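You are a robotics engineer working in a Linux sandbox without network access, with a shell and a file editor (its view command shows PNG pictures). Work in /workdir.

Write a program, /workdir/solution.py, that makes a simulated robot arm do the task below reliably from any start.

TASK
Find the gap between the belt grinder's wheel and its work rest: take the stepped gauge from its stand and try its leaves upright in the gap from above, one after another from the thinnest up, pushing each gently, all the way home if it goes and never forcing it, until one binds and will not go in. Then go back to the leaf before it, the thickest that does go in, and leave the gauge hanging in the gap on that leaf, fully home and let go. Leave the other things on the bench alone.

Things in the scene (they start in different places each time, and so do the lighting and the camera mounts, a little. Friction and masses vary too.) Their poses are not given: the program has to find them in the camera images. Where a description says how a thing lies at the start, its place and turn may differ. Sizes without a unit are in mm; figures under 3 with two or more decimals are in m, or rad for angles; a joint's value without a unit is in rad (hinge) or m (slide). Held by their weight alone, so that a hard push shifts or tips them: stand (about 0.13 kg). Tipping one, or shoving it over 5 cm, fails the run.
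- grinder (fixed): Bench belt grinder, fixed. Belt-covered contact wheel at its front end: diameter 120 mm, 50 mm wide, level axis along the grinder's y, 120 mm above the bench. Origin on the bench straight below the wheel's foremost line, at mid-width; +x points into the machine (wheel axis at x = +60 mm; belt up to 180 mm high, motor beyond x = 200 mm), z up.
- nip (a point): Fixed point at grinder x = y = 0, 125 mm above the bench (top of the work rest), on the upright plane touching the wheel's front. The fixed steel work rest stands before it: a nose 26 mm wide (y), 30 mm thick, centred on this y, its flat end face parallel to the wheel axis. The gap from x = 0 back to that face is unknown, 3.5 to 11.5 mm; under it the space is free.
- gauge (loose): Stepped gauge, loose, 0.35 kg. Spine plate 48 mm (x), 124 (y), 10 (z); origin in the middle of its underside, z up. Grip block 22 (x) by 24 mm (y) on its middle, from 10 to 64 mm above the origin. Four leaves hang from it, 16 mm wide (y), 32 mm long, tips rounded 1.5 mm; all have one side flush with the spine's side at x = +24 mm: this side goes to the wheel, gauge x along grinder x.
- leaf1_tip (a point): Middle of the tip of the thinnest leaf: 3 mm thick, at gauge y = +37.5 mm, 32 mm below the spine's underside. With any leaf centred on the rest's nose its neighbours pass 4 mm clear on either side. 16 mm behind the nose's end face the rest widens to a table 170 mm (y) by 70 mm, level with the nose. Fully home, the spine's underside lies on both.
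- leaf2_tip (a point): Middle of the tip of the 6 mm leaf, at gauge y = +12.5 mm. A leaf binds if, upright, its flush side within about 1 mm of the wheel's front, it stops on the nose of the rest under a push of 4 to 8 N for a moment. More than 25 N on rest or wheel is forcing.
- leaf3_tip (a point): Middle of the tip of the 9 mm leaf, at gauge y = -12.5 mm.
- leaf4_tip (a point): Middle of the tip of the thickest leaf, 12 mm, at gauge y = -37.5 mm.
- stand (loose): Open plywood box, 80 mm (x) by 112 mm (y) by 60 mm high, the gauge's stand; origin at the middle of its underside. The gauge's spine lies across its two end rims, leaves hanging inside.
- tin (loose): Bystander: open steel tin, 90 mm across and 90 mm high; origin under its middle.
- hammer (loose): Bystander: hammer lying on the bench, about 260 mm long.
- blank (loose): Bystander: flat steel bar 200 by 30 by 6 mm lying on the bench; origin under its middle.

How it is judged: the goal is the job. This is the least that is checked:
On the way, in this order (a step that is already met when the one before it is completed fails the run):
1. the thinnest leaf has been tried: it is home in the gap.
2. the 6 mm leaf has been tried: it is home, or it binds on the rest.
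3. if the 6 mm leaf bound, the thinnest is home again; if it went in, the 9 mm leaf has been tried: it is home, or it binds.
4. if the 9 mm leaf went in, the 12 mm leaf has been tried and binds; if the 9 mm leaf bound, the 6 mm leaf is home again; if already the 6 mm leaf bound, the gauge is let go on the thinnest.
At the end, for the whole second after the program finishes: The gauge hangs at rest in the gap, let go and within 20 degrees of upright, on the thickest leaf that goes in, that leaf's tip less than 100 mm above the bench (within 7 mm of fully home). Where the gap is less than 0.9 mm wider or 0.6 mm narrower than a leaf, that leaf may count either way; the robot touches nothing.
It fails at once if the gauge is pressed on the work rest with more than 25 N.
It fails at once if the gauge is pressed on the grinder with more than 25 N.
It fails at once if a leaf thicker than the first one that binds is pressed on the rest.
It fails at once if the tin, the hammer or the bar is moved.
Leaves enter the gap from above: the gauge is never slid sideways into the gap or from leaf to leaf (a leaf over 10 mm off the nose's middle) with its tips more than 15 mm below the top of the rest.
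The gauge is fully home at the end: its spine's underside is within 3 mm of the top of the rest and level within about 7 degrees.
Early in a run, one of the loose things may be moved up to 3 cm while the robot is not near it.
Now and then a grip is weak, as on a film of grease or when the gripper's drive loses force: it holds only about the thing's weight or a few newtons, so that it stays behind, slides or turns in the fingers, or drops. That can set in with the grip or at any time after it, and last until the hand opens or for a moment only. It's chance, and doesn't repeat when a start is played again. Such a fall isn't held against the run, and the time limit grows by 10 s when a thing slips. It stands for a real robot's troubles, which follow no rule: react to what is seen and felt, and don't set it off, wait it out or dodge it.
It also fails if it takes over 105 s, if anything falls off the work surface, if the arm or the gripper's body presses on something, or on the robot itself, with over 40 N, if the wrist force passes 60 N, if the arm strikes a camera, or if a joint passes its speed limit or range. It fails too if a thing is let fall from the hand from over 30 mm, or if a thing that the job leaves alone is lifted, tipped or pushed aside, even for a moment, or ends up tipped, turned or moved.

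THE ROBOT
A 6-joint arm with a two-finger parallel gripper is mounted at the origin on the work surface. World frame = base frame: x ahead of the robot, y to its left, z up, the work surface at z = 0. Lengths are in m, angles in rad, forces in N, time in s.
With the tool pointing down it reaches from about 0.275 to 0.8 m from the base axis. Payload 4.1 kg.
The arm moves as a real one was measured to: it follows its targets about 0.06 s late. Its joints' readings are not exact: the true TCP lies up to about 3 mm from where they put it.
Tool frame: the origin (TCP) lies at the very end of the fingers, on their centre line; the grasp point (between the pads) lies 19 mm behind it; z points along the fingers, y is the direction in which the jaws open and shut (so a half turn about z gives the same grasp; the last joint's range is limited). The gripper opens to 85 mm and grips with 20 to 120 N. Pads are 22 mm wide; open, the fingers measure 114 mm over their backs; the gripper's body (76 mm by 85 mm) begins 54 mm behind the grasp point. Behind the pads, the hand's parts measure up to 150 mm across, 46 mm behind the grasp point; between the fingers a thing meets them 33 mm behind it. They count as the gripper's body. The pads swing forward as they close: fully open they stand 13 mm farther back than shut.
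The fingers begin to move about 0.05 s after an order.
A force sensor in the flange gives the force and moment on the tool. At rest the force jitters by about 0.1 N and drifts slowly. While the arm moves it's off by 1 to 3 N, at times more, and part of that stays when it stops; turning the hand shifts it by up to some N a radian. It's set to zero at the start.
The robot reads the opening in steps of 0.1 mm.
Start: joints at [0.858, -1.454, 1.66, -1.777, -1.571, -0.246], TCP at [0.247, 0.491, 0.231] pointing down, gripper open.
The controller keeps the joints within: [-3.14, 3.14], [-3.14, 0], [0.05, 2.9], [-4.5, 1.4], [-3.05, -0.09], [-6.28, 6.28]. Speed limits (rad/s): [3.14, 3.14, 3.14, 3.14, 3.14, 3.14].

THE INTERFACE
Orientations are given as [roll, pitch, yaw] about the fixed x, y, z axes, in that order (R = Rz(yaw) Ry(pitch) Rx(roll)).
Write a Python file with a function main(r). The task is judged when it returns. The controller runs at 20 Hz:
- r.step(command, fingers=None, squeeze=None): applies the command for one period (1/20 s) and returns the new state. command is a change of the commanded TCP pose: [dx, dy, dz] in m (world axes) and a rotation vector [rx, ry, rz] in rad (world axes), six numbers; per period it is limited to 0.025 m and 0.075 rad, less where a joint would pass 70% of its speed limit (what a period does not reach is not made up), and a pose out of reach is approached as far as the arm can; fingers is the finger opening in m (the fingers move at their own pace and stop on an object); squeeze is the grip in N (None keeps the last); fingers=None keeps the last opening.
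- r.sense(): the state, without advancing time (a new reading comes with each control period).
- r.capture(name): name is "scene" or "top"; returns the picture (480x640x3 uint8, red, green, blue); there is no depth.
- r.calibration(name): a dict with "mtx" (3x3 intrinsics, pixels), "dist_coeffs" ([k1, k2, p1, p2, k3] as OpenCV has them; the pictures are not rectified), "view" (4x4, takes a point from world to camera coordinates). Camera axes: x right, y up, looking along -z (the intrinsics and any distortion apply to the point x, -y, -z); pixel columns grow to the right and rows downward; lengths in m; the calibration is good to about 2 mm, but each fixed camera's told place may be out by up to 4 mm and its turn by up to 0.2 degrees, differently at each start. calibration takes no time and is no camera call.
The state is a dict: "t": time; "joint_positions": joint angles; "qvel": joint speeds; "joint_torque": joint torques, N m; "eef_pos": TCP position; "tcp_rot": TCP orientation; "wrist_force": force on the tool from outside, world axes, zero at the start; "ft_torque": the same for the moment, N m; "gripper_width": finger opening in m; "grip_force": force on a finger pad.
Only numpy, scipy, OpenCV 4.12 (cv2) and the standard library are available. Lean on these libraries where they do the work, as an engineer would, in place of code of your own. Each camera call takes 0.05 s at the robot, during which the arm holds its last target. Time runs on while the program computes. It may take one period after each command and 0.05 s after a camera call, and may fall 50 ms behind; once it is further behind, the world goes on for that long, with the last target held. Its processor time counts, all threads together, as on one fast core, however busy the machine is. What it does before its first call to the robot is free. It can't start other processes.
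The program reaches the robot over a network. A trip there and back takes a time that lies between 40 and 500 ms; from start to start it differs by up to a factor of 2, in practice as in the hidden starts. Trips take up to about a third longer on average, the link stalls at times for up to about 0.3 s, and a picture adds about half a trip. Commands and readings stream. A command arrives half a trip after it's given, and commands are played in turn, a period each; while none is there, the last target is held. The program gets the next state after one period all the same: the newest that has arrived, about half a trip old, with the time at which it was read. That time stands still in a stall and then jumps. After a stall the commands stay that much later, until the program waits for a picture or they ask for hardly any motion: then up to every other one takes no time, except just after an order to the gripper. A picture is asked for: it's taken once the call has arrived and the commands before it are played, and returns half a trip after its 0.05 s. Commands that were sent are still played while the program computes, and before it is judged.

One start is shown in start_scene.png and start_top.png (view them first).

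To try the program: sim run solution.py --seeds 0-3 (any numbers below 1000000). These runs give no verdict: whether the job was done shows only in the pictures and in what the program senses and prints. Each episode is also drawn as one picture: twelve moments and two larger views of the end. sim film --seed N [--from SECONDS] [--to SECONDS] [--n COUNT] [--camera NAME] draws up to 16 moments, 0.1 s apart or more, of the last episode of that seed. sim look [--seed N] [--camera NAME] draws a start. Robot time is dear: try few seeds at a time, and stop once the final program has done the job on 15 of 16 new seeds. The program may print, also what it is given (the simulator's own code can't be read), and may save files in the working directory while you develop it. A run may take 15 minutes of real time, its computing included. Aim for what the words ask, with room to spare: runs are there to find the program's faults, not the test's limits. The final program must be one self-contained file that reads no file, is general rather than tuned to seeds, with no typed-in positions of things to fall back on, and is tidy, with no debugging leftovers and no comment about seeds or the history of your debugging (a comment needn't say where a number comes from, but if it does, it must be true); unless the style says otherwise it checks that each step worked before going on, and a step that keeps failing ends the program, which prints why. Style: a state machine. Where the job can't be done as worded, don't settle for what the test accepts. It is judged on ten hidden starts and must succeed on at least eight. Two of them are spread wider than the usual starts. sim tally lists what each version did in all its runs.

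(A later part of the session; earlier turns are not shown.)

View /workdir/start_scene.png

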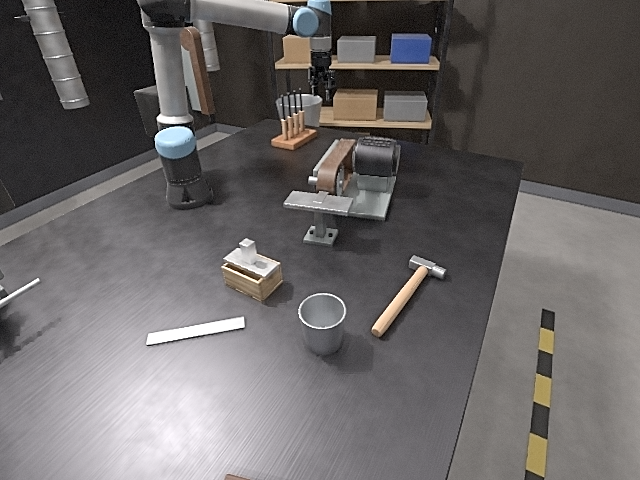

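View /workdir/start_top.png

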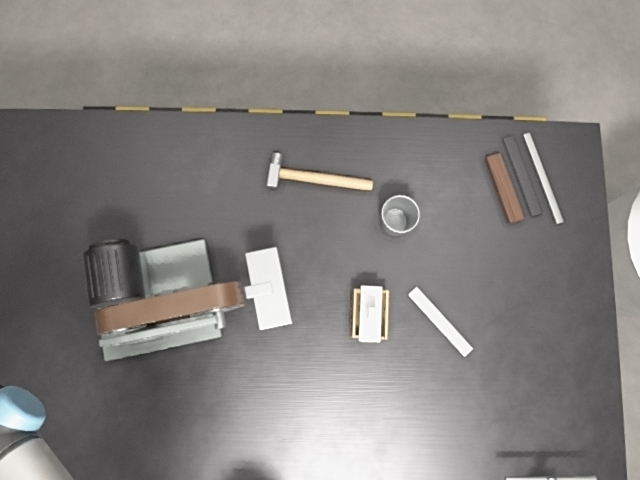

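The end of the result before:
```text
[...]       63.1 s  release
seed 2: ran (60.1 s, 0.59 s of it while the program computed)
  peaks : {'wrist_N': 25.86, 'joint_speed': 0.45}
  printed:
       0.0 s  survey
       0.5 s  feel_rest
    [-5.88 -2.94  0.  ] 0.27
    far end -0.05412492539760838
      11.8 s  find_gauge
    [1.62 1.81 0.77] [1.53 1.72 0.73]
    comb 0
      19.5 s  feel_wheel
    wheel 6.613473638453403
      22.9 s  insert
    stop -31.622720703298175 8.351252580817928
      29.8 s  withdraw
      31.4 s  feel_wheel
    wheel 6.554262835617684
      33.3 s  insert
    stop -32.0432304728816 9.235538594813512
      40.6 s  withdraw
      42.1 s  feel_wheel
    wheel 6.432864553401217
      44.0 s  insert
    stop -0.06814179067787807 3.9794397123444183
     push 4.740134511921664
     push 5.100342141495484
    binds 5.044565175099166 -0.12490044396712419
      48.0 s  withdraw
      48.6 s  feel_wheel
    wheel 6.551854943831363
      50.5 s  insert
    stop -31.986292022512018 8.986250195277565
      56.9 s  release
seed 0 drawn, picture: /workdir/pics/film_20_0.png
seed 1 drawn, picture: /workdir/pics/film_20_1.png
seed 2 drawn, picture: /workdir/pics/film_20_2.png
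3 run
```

```bash
cd /workdir; cat > dev/show.py <<'E'
import sys,pickle,numpy as np
np.set_printoptions(precision=2,suppress=True,linewidth=200,floatmode='fixed')
log,im,J=pickle.load(open(f'/workdir/data/{sys.argv[1]}.pkl','rb')); Ri=np.linalg.inv(J['rest'])
L=lambda p:(Ri[:3,:3]@p+Ri[:3,3])*1e3
if len(sys.argv)==2:
    import itertools
    print(' | '.join('%s %.0f'%(k,max(np.linalg.norm(l[2]['wrist_force']) for l in g)) for k,g in itertools.groupby(log,lambda l:l[0].split('/')[0])))
else:
  a,b,n=float(sys.argv[2]),float(sys.argv[3]),int(sys.argv[4])
  for t,p,s in [l for l in log if a<=l[2]['t']<=b][::n]:
    print('%.2f'%s['t'],t[-22:],L(p),L(s['eef_pos']),(Ri[:3,:3]@s['wrist_force']),(Ri[:3,:3]@s['ft_torque']*1000).astype(int),'%.1f %.0f'%(s['gripper_width']*1e3,s['grip_force']))
E
for i in 0 1 2; do python3 dev/show.py a_$i; done; python3 dev/show.py a_1 44.2 55.2 5; python3 dev/show.py a_0 36 45 5
cat dev/vision.py dev/vision2.py dev/job.py > dev/full.py
cat > dev/th.py <<'E'
import sys,pickle; sys.path.insert(0,'dev')
from tv import tile,sheet
from full import *
np.set_printoptions(precision=2,suppress=True,linewidth=200)
t=[]
for i in range(3):
  log,im,J=pickle.load(open(f'data/a_{i}.pkl','rb'))
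  for c,n,I,cal,T,tt in im[5:]:
    if n!='scene': continue
    v=View(I,cal); G=pose(J['scene_error']-(c=='release')*.08*Z)@T@np.linalg.inv(GRIP)
    o=Outline(v,G,[SPINE],FINGERS+[BLOCK])
    print(i,c,picture_shift(v,G,[SPINE],FINGERS+[BLOCK])/MM,np.array([o.score(pose(z*MM*Z)@G) for z in range(6,-44,-2)]))
    t.append(tile(v,G,[SPINE],40,FINGERS+[BLOCK]))
sheet(t,'z.png')
E
python3 dev/th.py
```

View /workdir/pics/z.png

```text
feel_rest 30 | find_gauge 18 | feel_wheel 7 | insert 5 | withdraw 5 | feel_wheel 7 | insert 5 | withdraw 5 | feel_wheel 7 | insert 5 | release 5
feel_rest 33 | find_gauge 8 | feel_wheel 6 | insert 7 | withdraw 7 | feel_wheel 6 | insert 7 | withdraw 7 | feel_wheel 6 | insert 6 | withdraw 9 | feel_wheel 6 | insert 7 | release 7
feel_rest 30 | find_gauge 6 | feel_wheel 6 | insert 6 | withdraw 6 | feel_wheel 5 | insert 6 | withdraw 6 | feel_wheel 5 | insert 4 | withdraw 5 | feel_wheel 5 | insert 6 | release 6
44.21 insert/creep [-13.15  12.50  55.27] [-13.05  12.58  59.66] [ 2.90 -2.93 -2.14] [  0  56 -29] 22.8 98
44.46 insert/creep [-13.15  12.50  55.01] [-13.10  12.70  54.99] [ 3.20 -2.80 -2.58] [-27 -22 -24] 22.8 98
44.71 insert/creep [-13.15  12.50  54.36] [-13.11  12.67  54.63] [ 2.99 -2.90 -3.27] [ -6  -5 -38] 22.8 98
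44.96 insert/creep [-13.15  12.50  53.71] [-13.11  12.65  53.99] [ 2.72 -3.14 -2.87] [-14 -16 -37] 22.8 98
45.22 insert/creep [-13.15  12.50  53.06] [-13.11  12.67  53.32] [ 2.69 -2.61 -2.47] [  2 -21 -20] 22.8 98
45.46 insert/creep [-13.15  12.50  52.64] [-13.10  12.66  52.69] [ 2.98 -3.27 -2.53] [ -2 -10 -38] 22.8 98
45.71 insert/creep [-13.15  12.50  52.34] [-13.12  12.65  52.37] [ 2.62 -3.47 -2.69] [ -2 -12 -17] 22.8 98
45.96 insert/creep [-13.15  12.50  52.04] [-13.11  12.66  52.04] [ 2.63 -2.99 -2.60] [-27   4 -23] 22.8 98
46.22 insert/creep [-13.15  12.50  51.74] [-13.10  12.67  51.73] [ 3.00 -2.74 -2.74] [-13 -16 -33] 22.8 98
46.46 insert/creep [-13.15  12.50  51.44] [-13.11  12.67  51.44] [ 3.06 -2.78 -2.59] [ -6 -15 -34] 22.8 98
46.71 insert/creep [-13.15  12.50  51.14] [-13.07  12.65  51.16] [ 2.84 -2.76 -2.44] [ -21 -140  -27] 22.8 98
46.96 insert/creep [-13.15  12.50  50.84] [-13.02  12.64  50.86] [ 3.73 -2.86 -2.08] [  -8 -282  -28] 22.8 98
47.21 insert/creep [-13.15  12.50  50.54] [-12.97  12.66  50.55] [ 3.83 -2.78 -2.02] [ -20 -385  -12] 22.8 98
47.47 insert/creep [-13.15  12.50  50.03] [-12.99  12.66  50.23] [ 3.93 -2.62 -2.33] [  -9 -434  -22] 22.8 98
47.72 insert/creep [-13.15  12.50  49.38] [-12.96  12.66  49.64] [ 3.95 -3.24 -2.15] [ -15 -462   -1] 22.8 98
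47.96 insert/creep [-13.15  12.50  48.73] [-12.96  12.67  49.00] [ 4.19 -3.43 -1.99] [  -4 -474  -28] 22.8 98
48.21 insert/creep [-13.15  12.50  48.08] [-12.96  12.65  48.38] [ 4.12 -3.92 -1.43] [   3 -471   -8] 22.8 98
48.46 insert/creep [-13.15  12.50  47.43] [-12.99  12.60  47.79] [ 4.08 -3.30 -0.32] [  38 -472    1] 22.8 98
48.71 insert/settle/wait [-13.15  12.50  47.30] [-12.99  12.57  47.26] [ 4.13 -3.08  0.54] [  65 -460   10] 22.8 98
48.96 insert/settle/wait [-13.15  12.50  47.17] [-12.99  12.56  47.26] [ 4.24 -2.85  0.23] [  72 -466   10] 22.8 98
49.22 insert/wrench [-13.15  12.50  47.17] [-12.99  12.55  47.13] [ 4.09 -2.83  0.87] [  93 -467   15] 22.8 98
49.46 insert/settle/wait [-13.15  12.50  47.05] [-12.98  12.55  47.09] [ 4.14 -2.76  0.65] [  94 -475   15] 22.8 98
49.71 insert/shift/move [-13.15  12.50  46.94] [-12.99  12.54  47.03] [ 4.10 -2.83  0.84] [  95 -483   10] 22.8 98
49.96 insert/settle/wait [-13.15  12.50  46.94] [-13.00  12.55  46.93] [ 4.26 -2.51  1.19] [ 108 -484   23] 22.8 98
50.21 insert/settle/wait [-13.15  12.50  46.85] [-12.99  12.54  46.93] [ 4.01 -2.46  1.35] [ 105 -484   -2] 22.8 98
50.46 insert/wrench [-13.15  12.50  46.85] [-13.00  12.53  46.85] [ 4.21 -2.45  1.47] [ 110 -474   16] 22.8 98
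50.71 insert/settle/wait [-13.15  12.50  46.77] [-13.00  12.53  46.79] [ 4.12 -2.44  1.41] [  85 -474   27] 22.8 98
50.96 insert/settle/wait [-13.15  12.50  46.70] [-13.00  12.52  46.79] [ 4.18 -2.40  1.81] [ 112 -469    5] 22.8 98
51.21 insert/wrench [-13.15  12.50  46.70] [-13.00  12.52  46.72] [ 4.19 -2.39  1.52] [ 119 -487   26] 22.8 98
51.46 insert/settle/wait [-13.15  12.50  46.62] [-13.01  12.53  46.68] [ 4.45 -2.76  1.54] [ 131 -479   21] 22.8 98
51.72 insert/shift/move [-13.15  12.50  46.55] [-13.01  12.51  46.66] [ 4.05 -2.60  1.51] [ 108 -489   17] 22.8 98
51.96 insert/settle/wait [-13.15  12.50  46.55] [-13.02  12.51  46.59] [ 4.35 -2.44  1.95] [ 120 -475   34] 22.8 98
52.21 insert/settle/wait [-13.15  12.50  46.55] [-13.01  12.51  46.59] [ 4.26 -2.56  1.65] [ 113 -484   11] 22.8 98
52.46 insert/wrench [-13.15  12.50  46.55] [-13.00  12.49  46.60] [ 4.07 -2.56  1.90] [ 122 -490   15] 22.8 98
52.71 insert/settle/wait [-13.15  12.50  46.48] [-13.00  12.49  46.54] [ 4.30 -2.18  1.86] [ 107 -476   31] 22.8 98
52.96 insert/settle/wait [-13.15  12.50  46.42] [-13.01  12.50  46.52] [ 4.13 -2.46  1.89] [ 118 -485   31] 22.8 98
53.22 insert/wrench [-13.15  12.50  46.42] [-13.01  12.49  46.49] [ 4.26 -2.27  2.06] [ 137 -495   34] 22.8 98
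53.46 insert/settle/wait [-13.15  12.50  46.36] [-13.01  12.50  46.45] [ 4.50 -2.45  2.22] [ 137 -486   23] 22.8 98
53.71 insert/wrench [-13.15  12.50  46.36] [-13.01  12.49  46.42] [ 4.52 -2.34  2.36] [ 138 -473   32] 22.8 98
53.96 insert/wait [-13.15  12.50  46.36] [-13.01  12.50  46.40] [ 4.26 -2.28  2.21] [ 133 -499   22] 22.8 98
54.21 insert/wait [-13.15  12.50  46.36] [-13.01  12.49  46.43] [ 4.37 -2.46  2.32] [ 119 -488   27] 22.8 98
54.46 withdraw/move [-13.15  12.50  46.89] [-13.01  12.49  46.41] [ 4.31 -2.09  2.02] [ 136 -479   28] 22.8 98
54.71 withdraw/move [-13.15  12.50  58.24] [-12.93  12.84  48.57] [ 3.62 -2.80 -4.32] [  18 -384  -21] 22.8 98
54.96 withdraw/wait [-13.15  12.50  60.27] [-13.12  12.55  59.65] [ 3.05 -3.11 -2.97] [  0  -4 -45] 22.8 98
36.02 touch/tare/settle/wait [-17.33 -12.50  60.57] [-17.60 -23.26  60.15] [-0.80  1.84 -3.31] [93 14 10] 23.0 98
36.27 touch/tare/settle/wait [-17.33 -12.50  60.57] [-17.30 -12.26  60.29] [-0.07  2.21 -4.05] [108   2  12] 23.0 98
36.52 feel_wheel/touch/creep [-16.93 -12.50  60.57] [-17.35 -12.30  60.21] [-0.07  1.70 -4.29] [72 15 12] 23.0 98
36.77 feel_wheel/touch/creep [-16.05 -12.50  60.57] [-17.10 -12.31  60.20] [-0.24  2.01 -4.19] [63 22 -6] 23.0 98
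37.02 feel_wheel/touch/creep [-15.06 -12.50  60.57] [-16.15 -12.29  60.20] [ 0.09  1.60 -3.97] [ 71 -12  15] 23.0 98
37.27 feel_wheel/move [-15.29 -12.50  60.57] [-15.48 -12.31  60.21] [-3.71  2.01 -2.27] [ 248 1036   80] 23.0 98
37.52 feel_wheel/move [-17.79 -12.50  55.57] [-15.51 -12.39  60.24] [-3.94  1.76 -3.32] [ 141 1095   80] 23.0 98
37.77 insert/creep [-17.79 -12.50  55.57] [-17.86 -12.29  56.11] [-1.03  2.24 -4.31] [62 26 13] 23.0 98
38.02 insert/creep [-17.79 -12.50  55.05] [-17.82 -12.30  55.18] [ 0.10  2.21 -3.90] [83  7  7] 23.0 98
38.27 insert/creep [-17.79 -12.50  54.57] [-17.82 -12.29  54.76] [-0.18  1.54 -3.92] [67  9 -3] 23.0 98
38.52 insert/creep [-17.79 -12.50  54.09] [-17.82 -12.29  54.29] [-0.15  1.74 -3.58] [61 -5 22] 23.0 98
38.77 insert/creep [-17.79 -12.50  53.48] [-17.83 -12.28  53.74] [ 0.00  1.62 -3.76] [68  6  4] 23.0 98
39.02 insert/creep [-17.79 -12.50  52.98] [-17.82 -12.28  53.18] [ 0.23  1.89 -3.70] [54 -2  0] 23.0 98
39.27 insert/creep [-17.79 -12.50  52.89] [-17.83 -12.28  52.68] [ 0.35  2.30 -4.01] [ 73 -18  15] 23.0 98
39.52 insert/creep [-17.79 -12.50  52.63] [-17.82 -12.30  52.57] [ 0.32  2.44 -3.78] [ 78 -15  -5] 23.0 98
39.77 insert/creep [-17.79 -12.50  52.35] [-17.82 -12.29  52.26] [ 0.26  2.28 -3.57] [88 -1  0] 23.0 98
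40.02 insert/creep [-17.79 -12.50  52.12] [-17.81 -12.29  52.03] [ 0.33  2.07 -3.24] [ 82 -46  10] 23.0 98
40.26 insert/creep [-17.79 -12.50  51.97] [-17.77 -12.32  51.89] [ 0.54  2.18 -2.49] [ 108 -150   13] 23.0 98
40.52 insert/creep [-17.79 -12.50  51.77] [-17.73 -12.34  51.75] [ 0.99  2.20 -2.05] [ 140 -257    1] 23.0 98
40.76 insert/creep [-17.79 -12.50  51.65] [-17.68 -12.35  51.60] [ 1.54  2.17 -1.83] [ 114 -404  -12] 23.0 98
41.02 insert/settle/wait [-17.79 -12.50  51.60] [-17.66 -12.36  51.48] [ 1.72  2.26 -1.60] [ 112 -485  -11] 23.0 98
41.27 insert/settle/wait [-17.79 -12.50  51.60] [-17.64 -12.37  51.45] [ 1.95  2.39 -1.44] [ 158 -474  -12] 23.0 98
41.52 insert/settle/wait [-17.79 -12.50  51.45] [-17.62 -12.35  51.45] [ 1.92  2.35 -1.43] [ 131 -480  -15] 23.0 98
41.77 insert/settle/wait [-17.79 -12.50  51.45] [-17.59 -12.37  51.35] [ 2.18  2.55 -1.00] [ 127 -596    1] 23.0 98
42.02 insert/settle/wait [-17.79 -12.50  51.32] [-17.60 -12.38  51.32] [ 2.21  2.13 -1.43] [ 137 -585   -8] 23.0 98
42.27 insert/settle/wait [-17.79 -12.50  51.32] [-17.57 -12.38  51.25] [ 1.96  2.38 -0.17] [ 226 -569    4] 23.0 98
42.52 insert/settle/wait [-17.79 -12.50  51.22] [-17.59 -12.39  51.27] [ 2.04  2.41 -0.25] [ 210 -564    8] 23.0 98
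42.77 insert/settle/wait [-17.79 -12.50  51.22] [-17.58 -12.40  51.20] [1.79 2.48 0.46] [ 270 -560   -2] 23.0 98
43.02 insert/settle/wait [-17.79 -12.50  51.15] [-17.57 -12.40  51.20] [1.75 2.76 0.27] [ 262 -536   28] 23.0 98
43.27 insert/settle/wait [-17.79 -12.50  51.15] [-17.58 -12.41  51.16] [1.71 2.86 0.75] [ 310 -535    7] 23.0 98
43.52 insert/wait [-17.79 -12.50  51.15] [-17.58 -12.40  51.16] [1.73 2.72 0.64] [ 310 -540   15] 23.0 98
43.77 insert/wait [-17.79 -12.50  51.15] [-17.59 -12.42  51.18] [1.55 2.69 0.78] [ 310 -527   14] 23.0 98
44.02 insert/wait [-17.79 -12.50  51.15] [-17.59 -12.42  51.17] [1.43 2.77 0.87] [ 306 -528   21] 23.0 98
44.26 withdraw/move [-17.79 -12.50  57.31] [-17.58 -12.42  51.18] [1.82 2.64 0.70] [ 302 -520   14] 23.0 98
44.90 feel_wheel/move [-17.78 -13.11  60.57] [-17.83 -12.29  60.20] [-0.31  2.50 -3.92] [ 78  13 -10] 23.0 98
0 find_gauge [1.23 1.1  0.49] [0.19 0.46 0.6  0.6  0.45 0.18 0.29 0.32 0.29 0.21 0.12 0.13 0.14 0.14 0.13 0.13 0.13 0.12 0.11 0.12 0.14 0.16 0.16 0.13 0.05]
0 find_gauge [0.88 1.67 2.71] [0.4  0.54 0.5  0.44 0.38 0.35 0.36 0.26 0.21 0.27 0.29 0.27 0.23 0.17 0.19 0.21 0.19 0.15 0.11 0.12 0.14 0.18 0.18 0.16 0.17]
0 withdraw [-0.95  0.6   1.86] [0.44 0.55 0.59 0.54 0.37 0.27 0.37 0.41 0.38 0.29 0.22 0.35 0.42 0.42 0.37 0.32 0.31 0.33 0.33 0.28 0.18 0.11 0.12 0.14 0.13]
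0 withdraw [-0.89  0.55  1.77] [0.41 0.49 0.54 0.5  0.37 0.28 0.23 0.29 0.31 0.3  0.29 0.29 0.36 0.38 0.38 0.38 0.37 0.34 0.32 0.25 0.21 0.18 0.15 0.14 0.12]
0 release [1.27 1.43 1.63] [0.41 0.57 0.6  0.53 0.34 0.24 0.28 0.29 0.25 0.2  0.15 0.13 0.14 0.12 0.14 0.22 0.29 0.34 0.34 0.33 0.31 0.3  0.37 0.38 0.33]
1 find_gauge [-0.  0.  0.] [0.43 0.28 0.57 0.7  0.68 0.48 0.21 0.32 0.32 0.28 0.17 0.06 0.07 0.05 0.05 0.05 0.04 0.03 0.03 0.03 0.06 0.11 0.13 0.13 0.11]
1 find_gauge [-1.81 -1.12 -0.47] [0.49 0.47 0.46 0.52 0.48 0.35 0.33 0.27 0.29 0.29 0.27 0.27 0.26 0.41 0.49 0.49 0.4  0.27 0.23 0.29 0.34 0.29 0.17 0.13 0.18]
1 withdraw [-1.87 -1.18 -0.51] [0.47 0.51 0.51 0.61 0.59 0.46 0.36 0.34 0.37 0.37 0.29 0.18 0.29 0.37 0.39 0.35 0.31 0.38 0.38 0.35 0.3  0.28 0.27 0.26 0.25]
1 withdraw [-2.46 -1.63 -0.66] [0.48 0.5  0.44 0.51 0.49 0.37 0.28 0.28 0.33 0.33 0.26 0.16 0.17 0.33 0.4  0.43 0.39 0.32 0.35 0.32 0.28 0.24 0.27 0.25 0.19]
1 withdraw [-3.53 -2.45 -0.93] [0.45 0.44 0.45 0.47 0.45 0.35 0.29 0.22 0.21 0.26 0.24 0.24 0.17 0.28 0.39 0.44 0.45 0.36 0.36 0.33 0.3  0.27 0.28 0.28 0.23]
1 release [-3.02 -2.08 -0.89] [0.5  0.4  0.51 0.65 0.65 0.54 0.3  0.31 0.35 0.34 0.33 0.31 0.24 0.3  0.44 0.51 0.54 0.48 0.4  0.4  0.55 0.52 0.49 0.49 0.32]
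2 find_gauge [-0.87 -0.79 -0.33] [0.39 0.31 0.39 0.56 0.55 0.37 0.26 0.26 0.28 0.25 0.19 0.19 0.2  0.19 0.17 0.12 0.12 0.11 0.08 0.09 0.12 0.14 0.14 0.12 0.08]
2 find_gauge [-2.42 -1.56 -0.74] [0.43 0.37 0.39 0.49 0.51 0.37 0.35 0.24 0.22 0.23 0.28 0.27 0.22 0.17 0.13 0.15 0.13 0.12 0.12 0.13 0.1  0.1  0.14 0.17 0.16]
2 withdraw [-4.99 -1.73  1.2 ] [0.42 0.37 0.5  0.58 0.56 0.42 0.35 0.25 0.33 0.34 0.3  0.26 0.24 0.37 0.38 0.32 0.28 0.32 0.41 0.4  0.32 0.2  0.14 0.19 0.19]
2 withdraw [-1.36 -0.93 -0.43] [0.39 0.39 0.47 0.58 0.57 0.46 0.34 0.3  0.34 0.38 0.35 0.32 0.29 0.32 0.36 0.33 0.28 0.29 0.33 0.31 0.29 0.19 0.11 0.13 0.15]
2 withdraw [-1.07 -0.75 -0.33] [0.42 0.41 0.5  0.57 0.54 0.4  0.32 0.26 0.32 0.35 0.32 0.26 0.21 0.3  0.35 0.32 0.26 0.23 0.29 0.31 0.27 0.16 0.13 0.18 0.22]
2 release [-0.75 -1.67 -2.13] [0.43 0.42 0.47 0.42 0.53 0.51 0.45 0.38 0.28 0.37 0.39 0.33 0.22 0.22 0.24 0.23 0.22 0.13 0.21 0.31 0.32 0.32 0.26 0.28 0.29]
```

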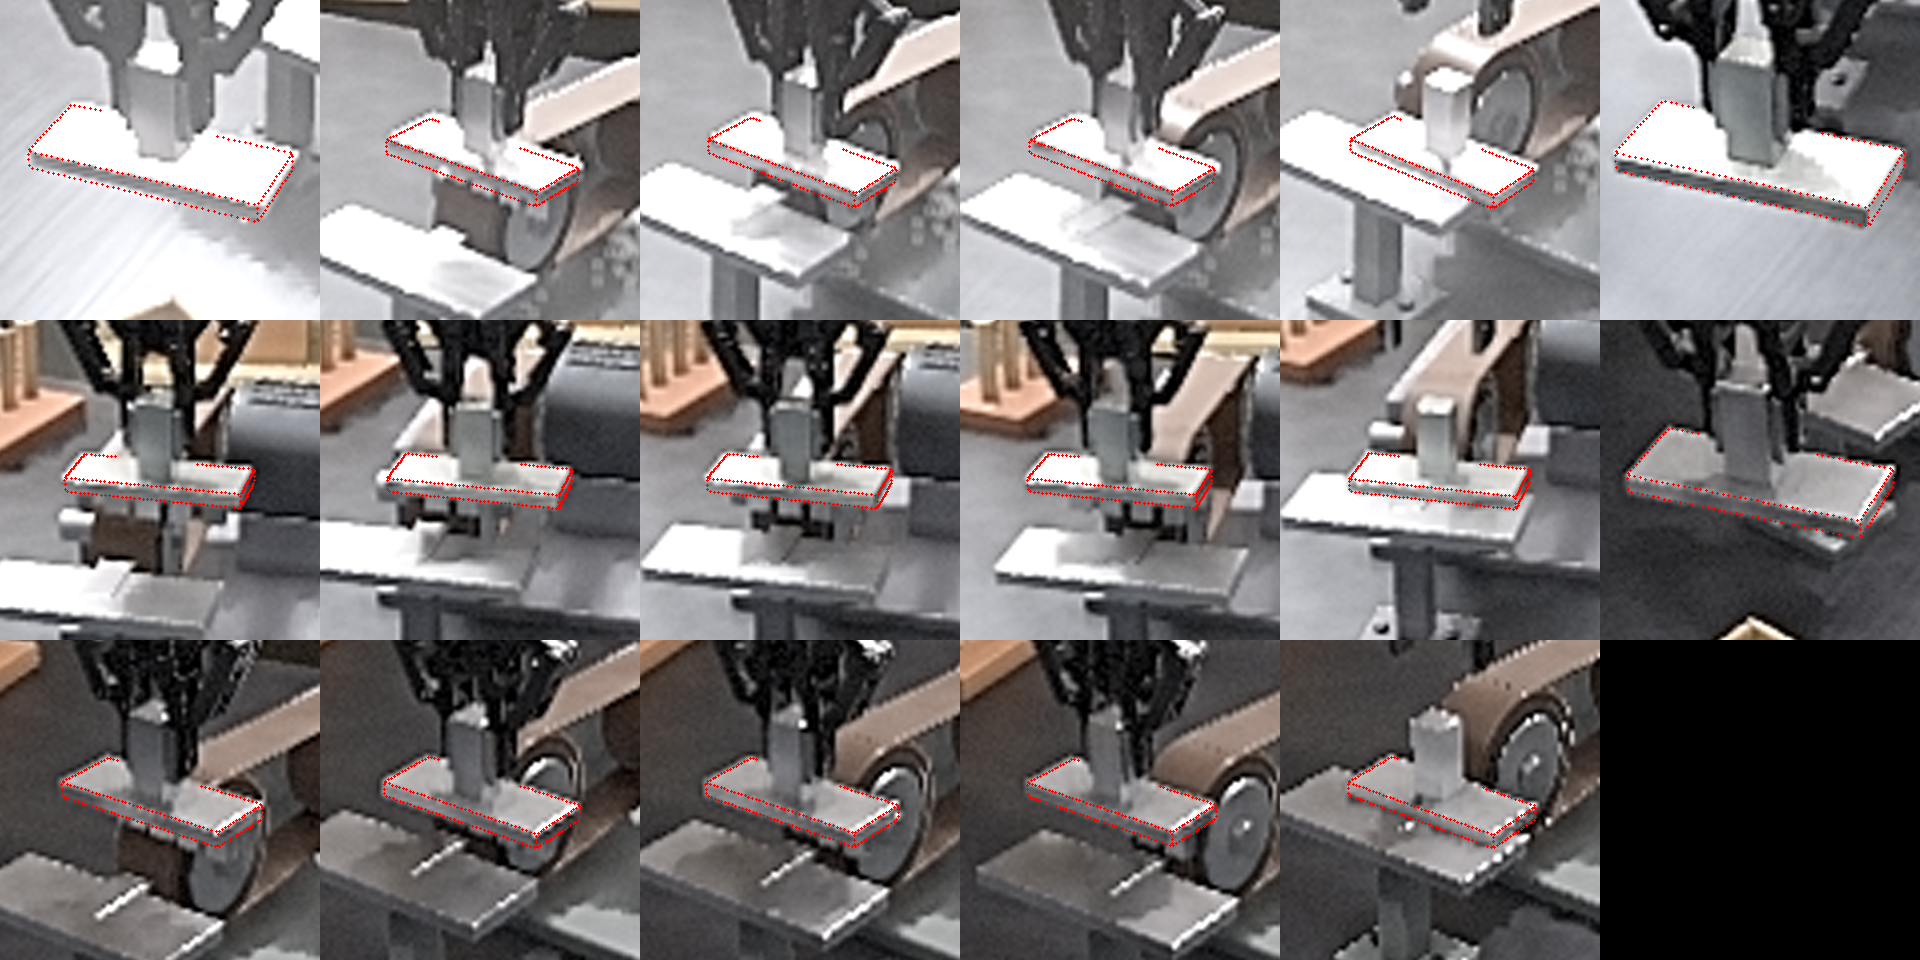

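```bash
cd /workdir; python3 - <<'E'
v=open('dev/vision.py').read(); v2=open('dev/vision2.py').read()
head='''"""Measure the gap of a belt grinder's work rest with a stepped gauge.

The cameras place the rest and the gauge to about a centimetre; touch does the
rest. The fingertips find two edges of the rest's table, and each leaf finds the
wheel before it is lowered, which also shows whether the grip is still sound.
A gauge that has slipped is set down, in the gap or on its stand, and gripped anew.

Job is the state machine: each state is a method that returns the next state.
"""
from collections import Counter, deque

'''
s=head+v+v2
s=s.replace('''    T = best_fit(view, candidates, [SPINE, BLOCK, STAND], rims)
    return None if T is None else fit_level_pose(view, T, [SPINE, BLOCK])[1]
''','''    return best_fit(view, candidates, [SPINE, BLOCK], rims)


def find_gauge_in_gap(view, rest):
    """Pose of the gauge if it hangs somewhere along the gap, else None."""
    places = grid(np.linspace(*GAP_RANGE, 4) - FLUSH_SIDE, np.arange(-50, 30, 2) * MM, [0])
    outline = Outline(view, rest, [SPINE, BLOCK])
    T = max((rest @ pose(place) for place in places), key=outline.score)
    score, T = fit_level_pose(view, T, [SPINE, BLOCK])
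    return T if score > MIN_EDGE_SCORE else None
''').replace('def find_gauge_on_stand(view, area=WORKSPACE)','def find_gauge_on_stand(view)').replace('*area, 60','*WORKSPACE, 60')
s=s.replace('def fit_level_pose(view, T, boxes, screens=(), turn=True)','def fit_level_pose(view, T, boxes)').replace('''    outline = Outline(view, T, boxes, screens)

    def moved''','''    outline = Outline(view, T, boxes)

    def moved''').replace('np.radians(p[2]) * turn','np.radians(p[2])')
a=s.index('LEAVES = '); b=s.index('STAND = box'); s=s[:a]+s[b:]
a=s.index('def picture_shift'); b=s.index('def comb_contrast')
s=s[:a]+'''def picture_shift(view, T, boxes):
    """How far across the line of sight the boxes appear from pose T: (score, world vector)."""
    outline = Outline(view, T, boxes)
    across = null_space([T[:3, 3] - view.eye]) * MM
    best, cost, *_ = brute(lambda p: -outline.score(pose(across @ p) @ T),
                           [slice(-13, 14, 2)] * 2, full_output=True)
    return -cost, across @ best


def seen_drop(view, T):
    """How far below pose T the gauge appears: 0 if it is in place, None if it is not to be seen."""
    outline = Outline(view, T, [SPINE, BLOCK])
    aside = np.cross(T[:3, 3] - view.eye, Z)
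    aside *= MM / np.linalg.norm(aside)
    drops = np.arange(-3, 45, 1.5) * MM
    scores = np.array([max(outline.score(pose(side * aside - drop * Z) @ T) for side in range(-4, 5, 2))
                       for drop in drops])
    if scores.max() < MIN_EDGE_SCORE:
        return None
    return drops[scores.argmax()] if scores.max() > 1.15 * scores[drops < 4 * MM].max() else 0.0


'''+s[b:]
s=s.replace('''            if np.abs(self.state["qvel"]).max() < 0.004:
''','''            error = np.linalg.norm(self.state["eef_pos"] - self.target[:3, 3])
            if error < 1.5 * MM and np.abs(self.state["qvel"]).max() < 0.004:
''')
s=s.replace('''    def creep(self, direction, speed, lead):
        """Advance one period, at most lead beyond the last reading.
''','''    def creep(self, direction, speed, lead, aside=0.0):
        """Advance one period, at most lead beyond the last reading, and step aside.
''').replace("speed * PERIOD)) @ self.target)","speed * PERIOD) + aside) @ self.target)")
s=s.replace("Arm:\n    \"\"\"Keeps","Arm:\n    \"\"\"Keeps").replace("SENSOR_TO_TCP = 0.255 ","SQUEEZE = 100\nSENSOR_TO_TCP = 0.255 ")
s+='''

# --------------------------------------------------------------------- job

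HAND_DOWN = pose(roll=np.pi)
GRIP = pose((2 * MM, 0, 20 * MM)) @ HAND_DOWN   # TCP in the gauge frame, about over its centre of mass
TIP_BELOW_TCP = GRIP[2, 3] + LEAF_LENGTH
OPENING = 55 * MM
PAD_HALF_WIDTH = 11 * MM
FINGERTIP_DEPTH = 8 * MM        # below the table's top while feeling for its edges
FINGERTIP_THICKNESS = 11.8 * MM  # at that depth

CAMERA_ERROR = 14 * MM          # the most that the top camera and the arm may disagree
CARRY_HEIGHT = 40 * MM          # heights are those of the leaves' tips above the rest
HOVER_HEIGHT = 8 * MM
ENTERED_HEIGHT = -9 * MM        # the tip is past the narrowest part of the gap
HOME_HEIGHT = -LEAF_LENGTH
WHEEL_CLEARANCE = 0.25 * MM
WHEEL_REPEATABILITY = 0.45 * MM  # a larger change means that the gauge has moved in the fingers
CONTACT_FORCE = 2.5
PUSH_FORCE = 6.0
REPEAT_PUSH_FORCE = 8.0         # for a tight leaf that has been in before
RUB_FORCE = 0.5
MAX_FAILURES = 4                # of any one state

# Speed and lead for Arm.creep.
FINE = (1.2 * MM, 0.35 * MM)
SLOW = (2.8 * MM, 0.75 * MM)
FEEL = (5 * MM, 1.25 * MM)
FREE = (14 * MM, 4 * MM)


class Abort(Exception):
    """The job cannot go on."""


def wheel_setback(tip_height):
    """How far beyond the wheel's front a leaf meets it, its tip this high above the rest."""
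    reach = WHEEL_RADIUS + TIP_RADIUS
    rise = REST_TOP + tip_height + TIP_RADIUS - WHEEL_AXIS_HEIGHT
    return reach - np.sqrt(reach ** 2 - rise ** 2)


class Job:
    """The state machine. Poses are where the arm, not a camera, finds things."""

    def __init__(self, robot):
        self.arm = Arm(robot)
        self.start = self.arm.target
        self.state = self.survey
        self.failures = Counter()
        self.views = None               # top and scene, with the arm out of the way
        self.rest = None
        self.top_error = np.zeros(3)    # where each camera shows a thing, less where it is
        self.scene_error = np.zeros(3)
        self.gauge = None               # where the gauge was last found
        self.stand = None               # its pose on the stand
        self.stand_score = None         # how well that fitted the scene picture, while unconfirmed
        self.leaf = 0                   # the leaf in use
        self.fits = -1                  # the thickest leaf that has been home
        self.bound = False              # the leaf after that one binds
        self.bind_confirmed = False     # and the grip proved sound afterwards
        self.forget_grip()

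    def run(self):
        try:
            while self.state:
                self.state = self.state()
        except Abort as why:
            self.say(f"gave up in {self.state.__name__}: {why}")

    # Helpers.

    def say(self, text):
        print(f"{self.arm.state['t']:6.1f} s  {text}")

    def failed(self, why, remedy):
        """Count a failure of the present state and return the state that puts it right."""
        name = self.state.__name__
        self.failures[name] += 1
        if self.failures[name] >= MAX_FAILURES:
            raise Abort(why)
        self.say(f"{name}: {why}; going to {remedy.__name__}")
        self.bound = self.bind_confirmed
        return remedy

    def forget_grip(self):
        """Drop what touch has taught about how the gauge sits in the fingers."""
        self.wheel = None               # x of the flush side when it is at the wheel's front
        self.drop = 0.0                 # how much lower the gauge hangs than GRIP says
        self.doubt = 4.5 * MM           # the uncertainty of that
        self.drag = 0.0                 # friction on the leaf in the gap

    @property
    def leaf_name(self):
        return f"the {LEAF_THICKNESS[self.leaf] / MM:.0f} mm leaf"

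    @property
    def wanted_leaf(self):
        return self.fits if self.bound else self.fits + 1

    def leaf_pose(self, x, height):
        """TCP pose that centres the leaf on the nose, its flush side at x and its tip at height."""
        origin = (x - FLUSH_SIDE, -LEAF_Y[self.leaf], height + LEAF_LENGTH + self.drop)
        return self.rest @ pose(origin) @ GRIP

    def leaf_place(self, tcp=None):
        """The x and height of leaf_pose for a TCP position, by default the commanded one."""
        x, _, z = apply(np.linalg.inv(self.rest), self.arm.target[:3, 3] if tcp is None else tcp)
        return x - GRIP[0, 3] + FLUSH_SIDE, z - TIP_BELOW_TCP - self.drop

    def tip_height(self):
        return self.leaf_place(self.arm.position)[1]

    def rise_to(self, height, **pace):
        self.arm.shift(max(height - self.leaf_place()[1], 0) * Z, **pace)

    def holding(self):
        return abs(self.arm.state["gripper_width"] - np.ptp(BLOCK[:, 1])) < 4 * MM

    def gripping(self):
        return self.holding() and self.arm.state["grip_force"] > SQUEEZE / 3

    def gauge_in_scene(self):
        """Where the scene camera should show the gauge in the hand."""
        return pose(self.scene_error - self.drop * Z) @ self.arm.target @ np.linalg.inv(GRIP)

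    def grip_looks_sound(self, view=None):
        """Check the gauge in the hand, and note how far it has slid if it has."""
        slid = seen_drop(view or self.arm.look("scene"), self.gauge_in_scene())
        self.drop += slid or 0.0
        return self.gripping() and not slid

    def touch_wheel(self, reach):
        """Feel forward for the wheel: (x of the flush side on contact or None, whether firm)."""
        tcp, firm = self.arm.touch(self.rest[:3, 0], reach, *FEEL, TIP_BELOW_TCP)
        return None if tcp is None else self.leaf_place(tcp)[0], firm

    def sink(self, speed, lead):
        """One period of lowering the leaf, giving way to wheel and nose; True if it rubs."""
        ahead = self.rest[:3, 0]
        side = self.arm.side_force(TIP_BELOW_TCP) @ ahead
        excess = side - np.clip(side, -RUB_FORCE, RUB_FORCE)
        self.arm.creep(-Z, speed, lead, ahead * np.clip(excess, -4, 4) * 0.012 * MM)
        return excess != 0

    def lower(self, floor, free_above=np.inf):
        """Lower the gauge until something carries it; False if it gets to floor instead."""
        arm = self.arm
        limit = CONTACT_FORCE + 1.3 * self.drag
        while self.tip_height() > floor and self.holding():
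            speed, lead = FREE if self.leaf_place()[1] > free_above else SLOW
            self.sink(speed, lead + self.drag * 0.1 * MM)
            if arm.wrench()[2] > limit:
                beyond = arm.position[2] - arm.target[2, 3]
                if beyond > 2 * SLOW[1]:
                    arm.step(pose((beyond - SLOW[1]) * Z) @ arm.target)
                arm.settle()
                if arm.wrench(3)[2] > limit:
                    return True
        return False

    # States on the way to the gap.

    def survey(self):
        self.views = self.arm.look("top"), self.arm.look("scene")
        self.rest = find_rest(self.views[0])
        if self.rest is None:
            return self.failed("the work rest is not to be seen", self.survey)
        return self.feel_rest

    def feel_rest(self):
        """Touch the end and the back edge of the rest's table with the shut fingers."""
        arm = self.arm
        side = -np.sign(self.rest[:3, 1] @ self.rest[:3, 3])    # the end nearer to the robot
        back, end = TABLE_BACK - FINGERTIP_THICKNESS, TABLE_END + PAD_HALF_WIDTH
        inset = 30 * MM

        def go(x, y, z=-FINGERTIP_DEPTH):
            arm.move(self.rest @ pose((x, side * y, z), -side * np.pi / 2) @ HAND_DOWN)

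        def find_edge(direction):
            expected = arm.target[:3, 3] + CAMERA_ERROR * direction
            tcp, firm = arm.touch(direction, 2 * CAMERA_ERROR, *FEEL)
            if firm:
                self.rest = pose(tcp - expected) @ self.rest
                self.top_error = self.top_error - (tcp - expected)
            arm.shift(-4 * MM * direction)
            return firm

        arm.step(fingers=0.0, squeeze=SQUEEZE)
        go(back + inset, end + CAMERA_ERROR, 0.11)
        go(back + inset, end + CAMERA_ERROR)
        found = find_edge(-side * self.rest[:3, 1])
        if found:
            go(back - CAMERA_ERROR, end + 4 * MM)
            go(back - CAMERA_ERROR, end - inset)
            found = find_edge(self.rest[:3, 0])
        arm.shift(0.05 * Z)
        if not found:
            return self.failed("the table's edge is not where it was seen", self.feel_rest)
        return self.find_gauge

    def look_again(self):
        """Take the open hand back towards the start, out of the cameras' way."""
        arm = self.arm
        arm.set_fingers(OPENING)
        self.forget_grip()
        self.rise_to(CARRY_HEIGHT)
        aside = 0.65 * self.start[:2, 3] + 0.35 * self.rest[:2, 3]
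        arm.move(pose((*aside, 0.26), yaw_of(self.rest)) @ HAND_DOWN)
        self.views = arm.look("top"), arm.look("scene")
        return self.find_gauge

    def find_gauge(self):
        top, scene = self.views
        seen = find_gauge_on_stand(top)
        on_stand = seen is not None
        if not on_stand and self.stand is not None:
            seen = find_gauge_in_gap(top, pose(self.top_error) @ self.rest)
        if seen is None:
            return self.failed("the gauge is neither on its stand nor in the gap", self.look_again)
        gauge = pose(-self.top_error) @ seen
        if gauge[:3, 0] @ self.rest[:3, 0] < 0:
            gauge = gauge @ pose(yaw=np.pi)
        self.stand_score = None
        if on_stand:
            score, self.scene_error = picture_shift(scene, gauge, [SPINE, BLOCK, STAND])
            if self.gauge is None or np.linalg.norm((gauge - self.gauge)[:3, 3]) > MM:
                self.stand_score = score
            self.stand = gauge
        self.gauge = gauge
        return self.grasp

    def grasp(self):
        arm = self.arm
        arm.step(fingers=OPENING)
        arm.move(pose(0.09 * Z) @ self.gauge @ GRIP)
        if self.stand_score:
            score, shift = picture_shift(arm.look("scene"), self.gauge, [SPINE, BLOCK, STAND])
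            if score < 0.8 * self.stand_score or np.linalg.norm(shift - self.scene_error) > 1.5 * MM:
                return self.failed("the gauge has been moved", self.look_again)
        arm.move(self.gauge @ GRIP)
        arm.wait(0.1)
        arm.set_fingers(0.0)
        if not self.gripping():
            return self.failed("the fingers have no firm hold of the grip block", self.look_again)
        return self.lift if self.gauge is self.stand else self.carry

    def lift(self):
        """Lift the gauge off its stand and see from the side which way it faces."""
        arm = self.arm
        arm.shift(50 * MM * Z, acceleration=0.6)
        view = arm.look("scene")
        if not self.grip_looks_sound(view):
            return self.failed("the gauge has slipped", self.put_back)
        sight = self.stand[:3, 3] - view.eye
        sight_yaw = np.arctan2(sight[1], sight[0])
        yaw = sight_yaw + np.clip(yaw_of(pose(yaw=-sight_yaw) @ self.rest), -0.5, 0.5)
        arm.move(pose((*self.stand[:2, 3], REST_TOP + CARRY_HEIGHT + LEAF_LENGTH), yaw) @ GRIP)
        view = arm.look("scene")
        if not self.grip_looks_sound(view):
            return self.failed("the gauge has slipped", self.put_back)
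        if comb_contrast(view, self.gauge_in_scene() @ pose(yaw=np.pi)) > MIN_COMB_CONTRAST:
            return self.failed("the leaves face away from the wheel", self.turn_round)
        return self.carry

    def turn_round(self):
        """Turn the gauge by half a turn, to be stood in its stand that way round."""
        way = np.sign(self.arm.state["joint_positions"][5])     # unwinds the last joint
        self.stand = self.stand @ pose(yaw=np.pi)
        self.arm.spin(way * np.pi)
        self.put_back()
        self.arm.set_fingers(OPENING)
        self.arm.shift(0.09 * Z)
        self.arm.spin(-way * np.pi)
        self.gauge = self.stand = self.stand @ pose(yaw=np.pi)
        self.stand_score = None
        return self.grasp

    def carry(self):
        self.rise_to(CARRY_HEIGHT, speed=0.08)
        self.leaf = self.wanted_leaf
        self.arm.move(self.leaf_pose(LEAF_THICKNESS[max(self.fits, 0)], CARRY_HEIGHT))
        if not self.grip_looks_sound():
            return self.failed("the gauge has slipped", self.seat)
        return self.feel_wheel

    # States that try a leaf.

    def feel_wheel(self):
        """Touch the wheel with the flush side, then line the leaf up just clear of its front."""
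        arm = self.arm
        setback = wheel_setback(HOVER_HEIGHT)
        if self.wheel is None:
            near, far = LEAF_THICKNESS[max(self.fits, 0)] - 1.5 * MM, GAP_RANGE[1] + MM
        else:
            near = far = self.wheel
        arm.move(self.leaf_pose(near, HOVER_HEIGHT), speed=0.08)
        x, firm = self.touch_wheel(far - near + setback + 1.5 * MM)
        if not (firm and self.gripping()):
            return self.failed("the gauge does not meet the wheel firmly", self.seat)
        if self.wheel is not None and abs(x - setback - self.wheel) > WHEEL_REPEATABILITY:
            return self.failed("the gauge has moved in the fingers", self.seat)
        self.wheel = x - setback
        arm.move(self.leaf_pose(self.wheel - WHEEL_CLEARANCE, HOVER_HEIGHT))
        arm.move(self.leaf_pose(self.wheel - WHEEL_CLEARANCE, self.doubt), acceleration=0.3)
        return self.enter

    def enter(self):
        """Push the leaf gently at the gap until it is in or stands still under the push."""
        arm = self.arm
        on_trial = self.leaf > max(self.fits, 0)
        push = PUSH_FORCE if on_trial else REPEAT_PUSH_FORCE
        recent = deque(maxlen=14)       # force and tip height
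        extra_lead, rubbed = 0.0, False
        deadline = arm.state["t"] + 15
        while self.tip_height() > (ENTERED_HEIGHT if rubbed else -self.doubt):
            if not self.gripping() or arm.state["t"] > deadline:
                return self.failed("the gauge gives way in the fingers", self.seat)
            at_edge = on_trial and -TIP_RADIUS < self.leaf_place()[1] < 0.5 * MM
            speed, lead = FINE if at_edge else SLOW
            before = arm.state["t"]
            rubbed |= self.sink(speed, lead + extra_lead) and self.tip_height() < 2 * MM
            if arm.state["t"] == before:
                continue
            force = arm.wrench()[2]
            if force > CONTACT_FORCE:
                rubbed = True
                extra_lead = np.clip(extra_lead + (push - force) * 0.004 * MM, -0.4 * MM, 0.7 * MM)
            recent.append((force, self.tip_height()))
            forces, heights = np.transpose(recent)
            if len(recent) == recent.maxlen and np.ptp(heights) < 0.15 * MM \\
                    and forces.min() > push - 2 and abs(forces.mean() - push) < 1:
                return self.confirm_bind if on_trial else \\
                    self.failed(f"{self.leaf_name} misses the gap", self.withdraw)
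        self.drag = max(np.mean([force for force, _ in recent]), 0) if rubbed else 0.0
        return self.push_home

    def confirm_bind(self):
        """The leaf has stopped: make sure that it is the rest that stops it."""
        if self.tip_height() > self.doubt / 2 or not self.grip_looks_sound():
            return self.failed("the gauge has slipped", self.seat)
        self.say(f"{self.leaf_name} binds under {self.arm.wrench(3)[2]:.1f} N")
        self.bound = True
        return self.withdraw

    def push_home(self):
        if not self.grip_looks_sound():
            return self.failed("the gauge has slipped", self.seat)
        stopped = self.lower(HOME_HEIGHT - self.doubt, free_above=HOME_HEIGHT + self.doubt + 0.5 * MM)
        short = self.tip_height() - HOME_HEIGHT
        if not stopped or abs(short) > self.doubt or not self.gripping():
            return self.failed("the gauge did not stop at home", self.regrip)
        self.drop += short
        self.doubt = 2.5 * MM
        self.say(f"{self.leaf_name} is home")
        self.fits = max(self.fits, self.leaf)
        self.bind_confirmed = self.bound
        if self.leaf == self.wanted_leaf or self.leaf == len(LEAF_Y) - 1:
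            return self.release
        return self.withdraw

    def withdraw(self):
        """Draw the leaf straight up out of the gap and choose the next one."""
        self.rise_to(HOVER_HEIGHT, speed=0.06)
        self.drag = 0.0
        if not self.grip_looks_sound():
            return self.failed("the gauge has slipped", self.seat)
        self.leaf = self.wanted_leaf
        return self.feel_wheel

    def release(self):
        arm = self.arm
        home = self.gauge_in_scene()
        arm.set_fingers(OPENING)
        if self.holding():
            return self.failed("the fingers do not open", self.release)
        self.rise_to(CARRY_HEIGHT)
        if seen_drop(arm.look("scene"), home) != 0:
            return self.failed("the gauge is not seen hanging in the gap", self.look_again)
        self.say(f"done: the gauge hangs on {self.leaf_name}")
        return None

    # States that recover from a slip.

    def seat(self):
        """Lower a slipped gauge into the gap, on a leaf that is known to go in."""
        arm = self.arm
        if not self.holding():
            return self.regrip
        self.doubt = 6 * MM
        if self.leaf_place()[1] > ENTERED_HEIGHT:
            height = HOVER_HEIGHT + self.doubt / 2
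            x = self.leaf_place()[0] - 3 * MM
            arm.move(self.leaf_pose(x, max(height, self.leaf_place()[1])), acceleration=0.2)
            self.leaf = max(self.fits, 0)
            arm.move(self.leaf_pose(x, height), acceleration=0.2)
            x, firm = self.touch_wheel(GAP_RANGE[1] + wheel_setback(height) + 2 * MM - x)
            x = self.leaf_place()[0] if x is None else x
            arm.move(self.leaf_pose(x - firm * wheel_setback(height - self.doubt / 2), self.doubt),
                     acceleration=0.2)
        self.lower(HOME_HEIGHT - self.doubt / 2)
        if self.holding() and self.tip_height() > HOME_HEIGHT / 2:
            return self.failed("the gauge does not go down into the gap", self.put_back)
        return self.regrip

    def regrip(self):
        """Let the gauge settle at home in the gap and take hold of it afresh."""
        arm = self.arm
        x = np.mean(GAP_RANGE) if self.wheel is None else self.wheel - WHEEL_CLEARANCE
        arm.set_fingers(OPENING)
        self.forget_grip()
        home = self.leaf_pose(x, HOME_HEIGHT)
        if seen_drop(arm.look("scene"), pose(self.scene_error) @ home @ np.linalg.inv(GRIP)) != 0:
            return self.failed("the gauge is not seen at home", self.look_again)
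        arm.move(home, speed=0.06)
        arm.set_fingers(0.0)
        if not self.gripping():
            return self.failed("the fingers have no firm hold of the grip block", self.regrip)
        arm.shift(3 * MM * Z)
        arm.tare()
        return self.push_home

    def put_back(self):
        """Lower the gauge on to its stand."""
        arm = self.arm
        if self.holding():
            seated = pose(self.drop * Z) @ self.stand @ GRIP
            if np.linalg.norm((arm.target - seated)[:2, 3]) > 10 * MM:
                self.rise_to(CARRY_HEIGHT, acceleration=0.4)
            arm.move(pose((arm.target - seated)[2, 3] * Z) @ seated, acceleration=0.6)
            arm.move(pose(6 * MM * Z) @ seated, acceleration=0.4)
            arm.tare()
            self.drag = 0.0
            self.lower(self.tip_height() - 10 * MM)
        return self.look_again


def main(r):
    Job(r).run()
'''
s=s.replace('''    def look(self, camera):
        view = View(self.robot.capture(camera), self.robot.calibration(camera))
        self.state = self.robot.sense()
        return view

    def time_link(self):
        """Set the lag from the time a picture takes: a period and one and a half trips."""
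        start = self.robot.sense()["t"]
        self.look("scene")
        self.lag = (self.state["t"] - start - PERIOD) / 1.5 + 0.12
''','''    def look(self, camera):
        """Take a picture, and time the link by it: it takes a period and one and a half trips."""
        self.step()
        asked = self.state["t"]
        image = self.robot.capture(camera)
        self.state = self.robot.sense()
        if asked > 0:
            self.trips.append((self.state["t"] - asked - PERIOD) / 1.5)
        return View(image, self.robot.calibration(camera))

    @property
    def lag(self):
        """Time from a command to the reading of its effect."""
        return np.median(self.trips) + 0.1
''').replace("        self.lag = 0.65         # from a command to the reading of its effect; see time_link\n","        self.trips = []\n")
s=s.replace('''    def set_fingers''','''    def spin(self, angle):
        """Turn about the vertical, in two parts so that a half turn goes the given way."""
        for _ in range(2):
            self.move(self.target @ pose(yaw=-angle / 2))

    def set_fingers''').replace("MIN_EDGE_SCORE = 0.25\n","MIN_EDGE_SCORE = 0.25\nMIN_COMB_CONTRAST = 8\n")
s=s.replace("np.clip(lead - ahead, 0, speed * PERIOD)","np.clip(lead - ahead, -0.01 * MM, speed * PERIOD)")
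open('solution.py','w').write(s)
E
cat > dev/th.py <<'E'
import sys,pickle,time; sys.path[:0]=['dev','.']
from common import load
from solution import *
import vision
np.set_printoptions(precision=2,suppress=True,linewidth=200)
for i in range(16):
    d=load(i); v=View(d['top'],d['top_cal']); s=View(d['scene'],d['scene_cal']); G=find_gauge_on_stand(v); G0=vision.find_gauge_on_stand(v)
    a=picture_shift(s,G,[SPINE,BLOCK,STAND]); b=picture_shift(s,G,[SPINE,BLOCK]); R=find_rest(v); g=find_gauge_in_gap(v,R)
    print(i,(G-G0)[:2,3]/MM,'%.2f'%Outline(v,G,[SPINE,BLOCK]).score(G),'%.2f %.2f'%(a[0],b[0]),a[1]/MM,(b[1]-a[1])/MM,'empty gap:',None if g is None else Outline(v,g,[SPINE,BLOCK]).score(g),[seen_drop(s,pose(a[1])@R@pose((-.017,-y,0))) for y in LEAF_Y[:3]])
for i in range(3):
  log,im,J=pickle.load(open(f'data/a_{i}.pkl','rb'))
  for c,n,I,cal,T,tt in im[5:]:
    if n!='scene': continue
    v=View(I,cal); G=pose(J['scene_error']-(c=='release')*.08*Z)@T@np.linalg.inv(GRIP); t=time.process_time()
    print(i,c,np.array([seen_drop(v,pose(z*MM*Z)@G) for z in (0,3,5,7,10,15,25,40)],float)/MM,'%.2f'%picture_shift(v,G,[SPINE,BLOCK])[0],'%.3f'%((time.process_time()-t)/9))
E
python3 dev/th.py
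```

```text
0 [-0.02 -0.08] 0.68 0.43 0.47 [-6.03 -1.46  1.87] [1.68 1.67 0.68] empty gap: None [np.float64(0.042), np.float64(0.043500000000000004), np.float64(0.0405)]
1 [ 0.05 -0.  ] 0.68 0.61 0.64 [ 2.22 -4.39 -5.34] [-0.39 -0.3  -0.06] empty gap: None [np.float64(0.0345), np.float64(0.036000000000000004), np.float64(0.0315)]
2 [ 0.09 -0.04] 0.68 0.57 0.60 [-4.87 -1.67  1.23] [-0.23 -0.48 -0.33] empty gap: None [np.float64(0.0345), np.float64(0.015), np.float64(0.043500000000000004)]
3 [0.   0.06] 0.66 0.62 0.54 [-0.34  0.5   0.72] [0.25 0.52 0.29] empty gap: None [np.float64(0.0405), np.float64(0.042), 0.0]
4 [ 0.01 -0.  ] 0.53 0.56 0.56 [0.69 2.08 1.13] [-0.08 -0.75 -0.51] empty gap: None [np.float64(0.0345), np.float64(0.0375), np.float64(0.0375)]
5 [0.01 0.01] 0.68 0.58 0.59 [ 1.57 -0.4  -1.59] [-0.89 -0.18  0.52] empty gap: 0.25736742354380315 [0.0, 0.0, np.float64(0.042)]
6 [-0.02 -0.  ] 0.59 0.55 0.67 [1.5  2.55 1.1 ] [ 0.02 -0.81 -0.68] empty gap: None [np.float64(0.0405), np.float64(0.0405), np.float64(0.043500000000000004)]
7 [-0.04 -0.08] 0.63 0.62 0.57 [1.27 2.33 1.44] [-0.6  -1.09 -0.68] empty gap: None [np.float64(0.0375), np.float64(0.039), 0.0]
8 [-0.08  0.01] 0.65 0.69 0.68 [ 4.3   2.16 -2.61] [-0.37 -0.92 -0.38] empty gap: None [0.0, np.float64(0.0315), np.float64(0.033)]
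9 [-0.23  0.18] 0.63 0.55 0.69 [-3.95 -1.79  1.3 ] [-1.44 -0.18  0.82] empty gap: None [np.float64(0.0375), np.float64(0.021), 0.0]
10 [-0.01  0.  ] 0.68 0.55 0.59 [2.36 2.49 0.08] [ 0.24  0.21 -0.02] empty gap: None [np.float64(0.043500000000000004), np.float64(0.039), np.float64(0.043500000000000004)]
11 [-0.11  0.14] 0.65 0.62 0.62 [0.3  0.38 0.16] [0.37 0.81 0.56] empty gap: None [0.0, np.float64(0.033), np.float64(0.042)]
12 [-0.06 -0.  ] 0.58 0.54 0.53 [ 2.   -1.44 -2.53] [-1.22 -1.38 -0.15] empty gap: None [0.0, 0.0, 0.0]
13 [ 0.11 -0.01] 0.67 0.54 0.62 [-4.9  -2.08  0.95] [-0.09 -0.47 -0.4 ] empty gap: None [0.0, 0.0, 0.0]
14 [ 0.01 -0.02] 0.68 0.56 0.56 [-0.5   0.09  0.35] [-0.04 -0.45 -0.46] empty gap: None [None, np.float64(0.039), 0.0]
15 [0.07 0.01] 0.68 0.62 0.57 [-0.86 -2.66 -1.88] [-0.17 -0.01  0.13] empty gap: None [np.float64(0.043500000000000004), np.float64(0.043500000000000004), np.float64(0.043500000000000004)]
0 find_gauge [ 0.   0.   0.   6.   9.  13.5 24.  39. ] 0.53 0.027
0 find_gauge [ 0.   0.   0.   0.   0.  12.  22.5 37.5] 0.51 0.027
0 withdraw [ 0.   0.   0.   0.   7.5 12.  22.5 37.5] 0.55 0.027
0 withdraw [ 0.   0.   0.   0.   0.  13.5 22.5 37.5] 0.51 0.027
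0 release [ 0.   0.   0.   0.   7.5 13.5 22.5 37.5] 0.59 0.026
1 find_gauge [ 0.   0.   6.   7.5 10.5 16.5 25.5 40.5] 0.63 0.044
1 find_gauge [ 0.   0.   0.   0.   0.   0.   0.  40.5] 0.47 0.030
1 withdraw [ 0.   0.   0.   0.  10.5 15.  25.5 40.5] 0.56 0.025
1 withdraw [ 0.   0.   0.   0.   0.  15.   0.  40.5] 0.48 0.024
1 withdraw [ 0.   0.   0.   0.   0.  15.   0.  40.5] 0.46 0.027
1 release [ 0.   0.   0.   7.5 10.5 15.  25.5 40.5] 0.60 0.027
2 find_gauge [ 0.   0.   0.   7.5 10.5 16.5 25.5 40.5] 0.48 0.027
2 find_gauge [ 0.   0.   0.   0.   0.  16.5 25.5 40.5] 0.47 0.027
2 withdraw [ 0.   0.   0.   7.5 10.5 15.  25.5 40.5] 0.51 0.028
2 withdraw [ 0.   0.   0.   7.5 10.5 15.  25.5 40.5] 0.51 0.045
2 withdraw [ 0.   0.   0.   0.  10.5 15.  25.5 40.5] 0.48 0.030
2 release [ 0.   0.   0.   0.  12.  16.5 27.  42. ] 0.51 0.027
```

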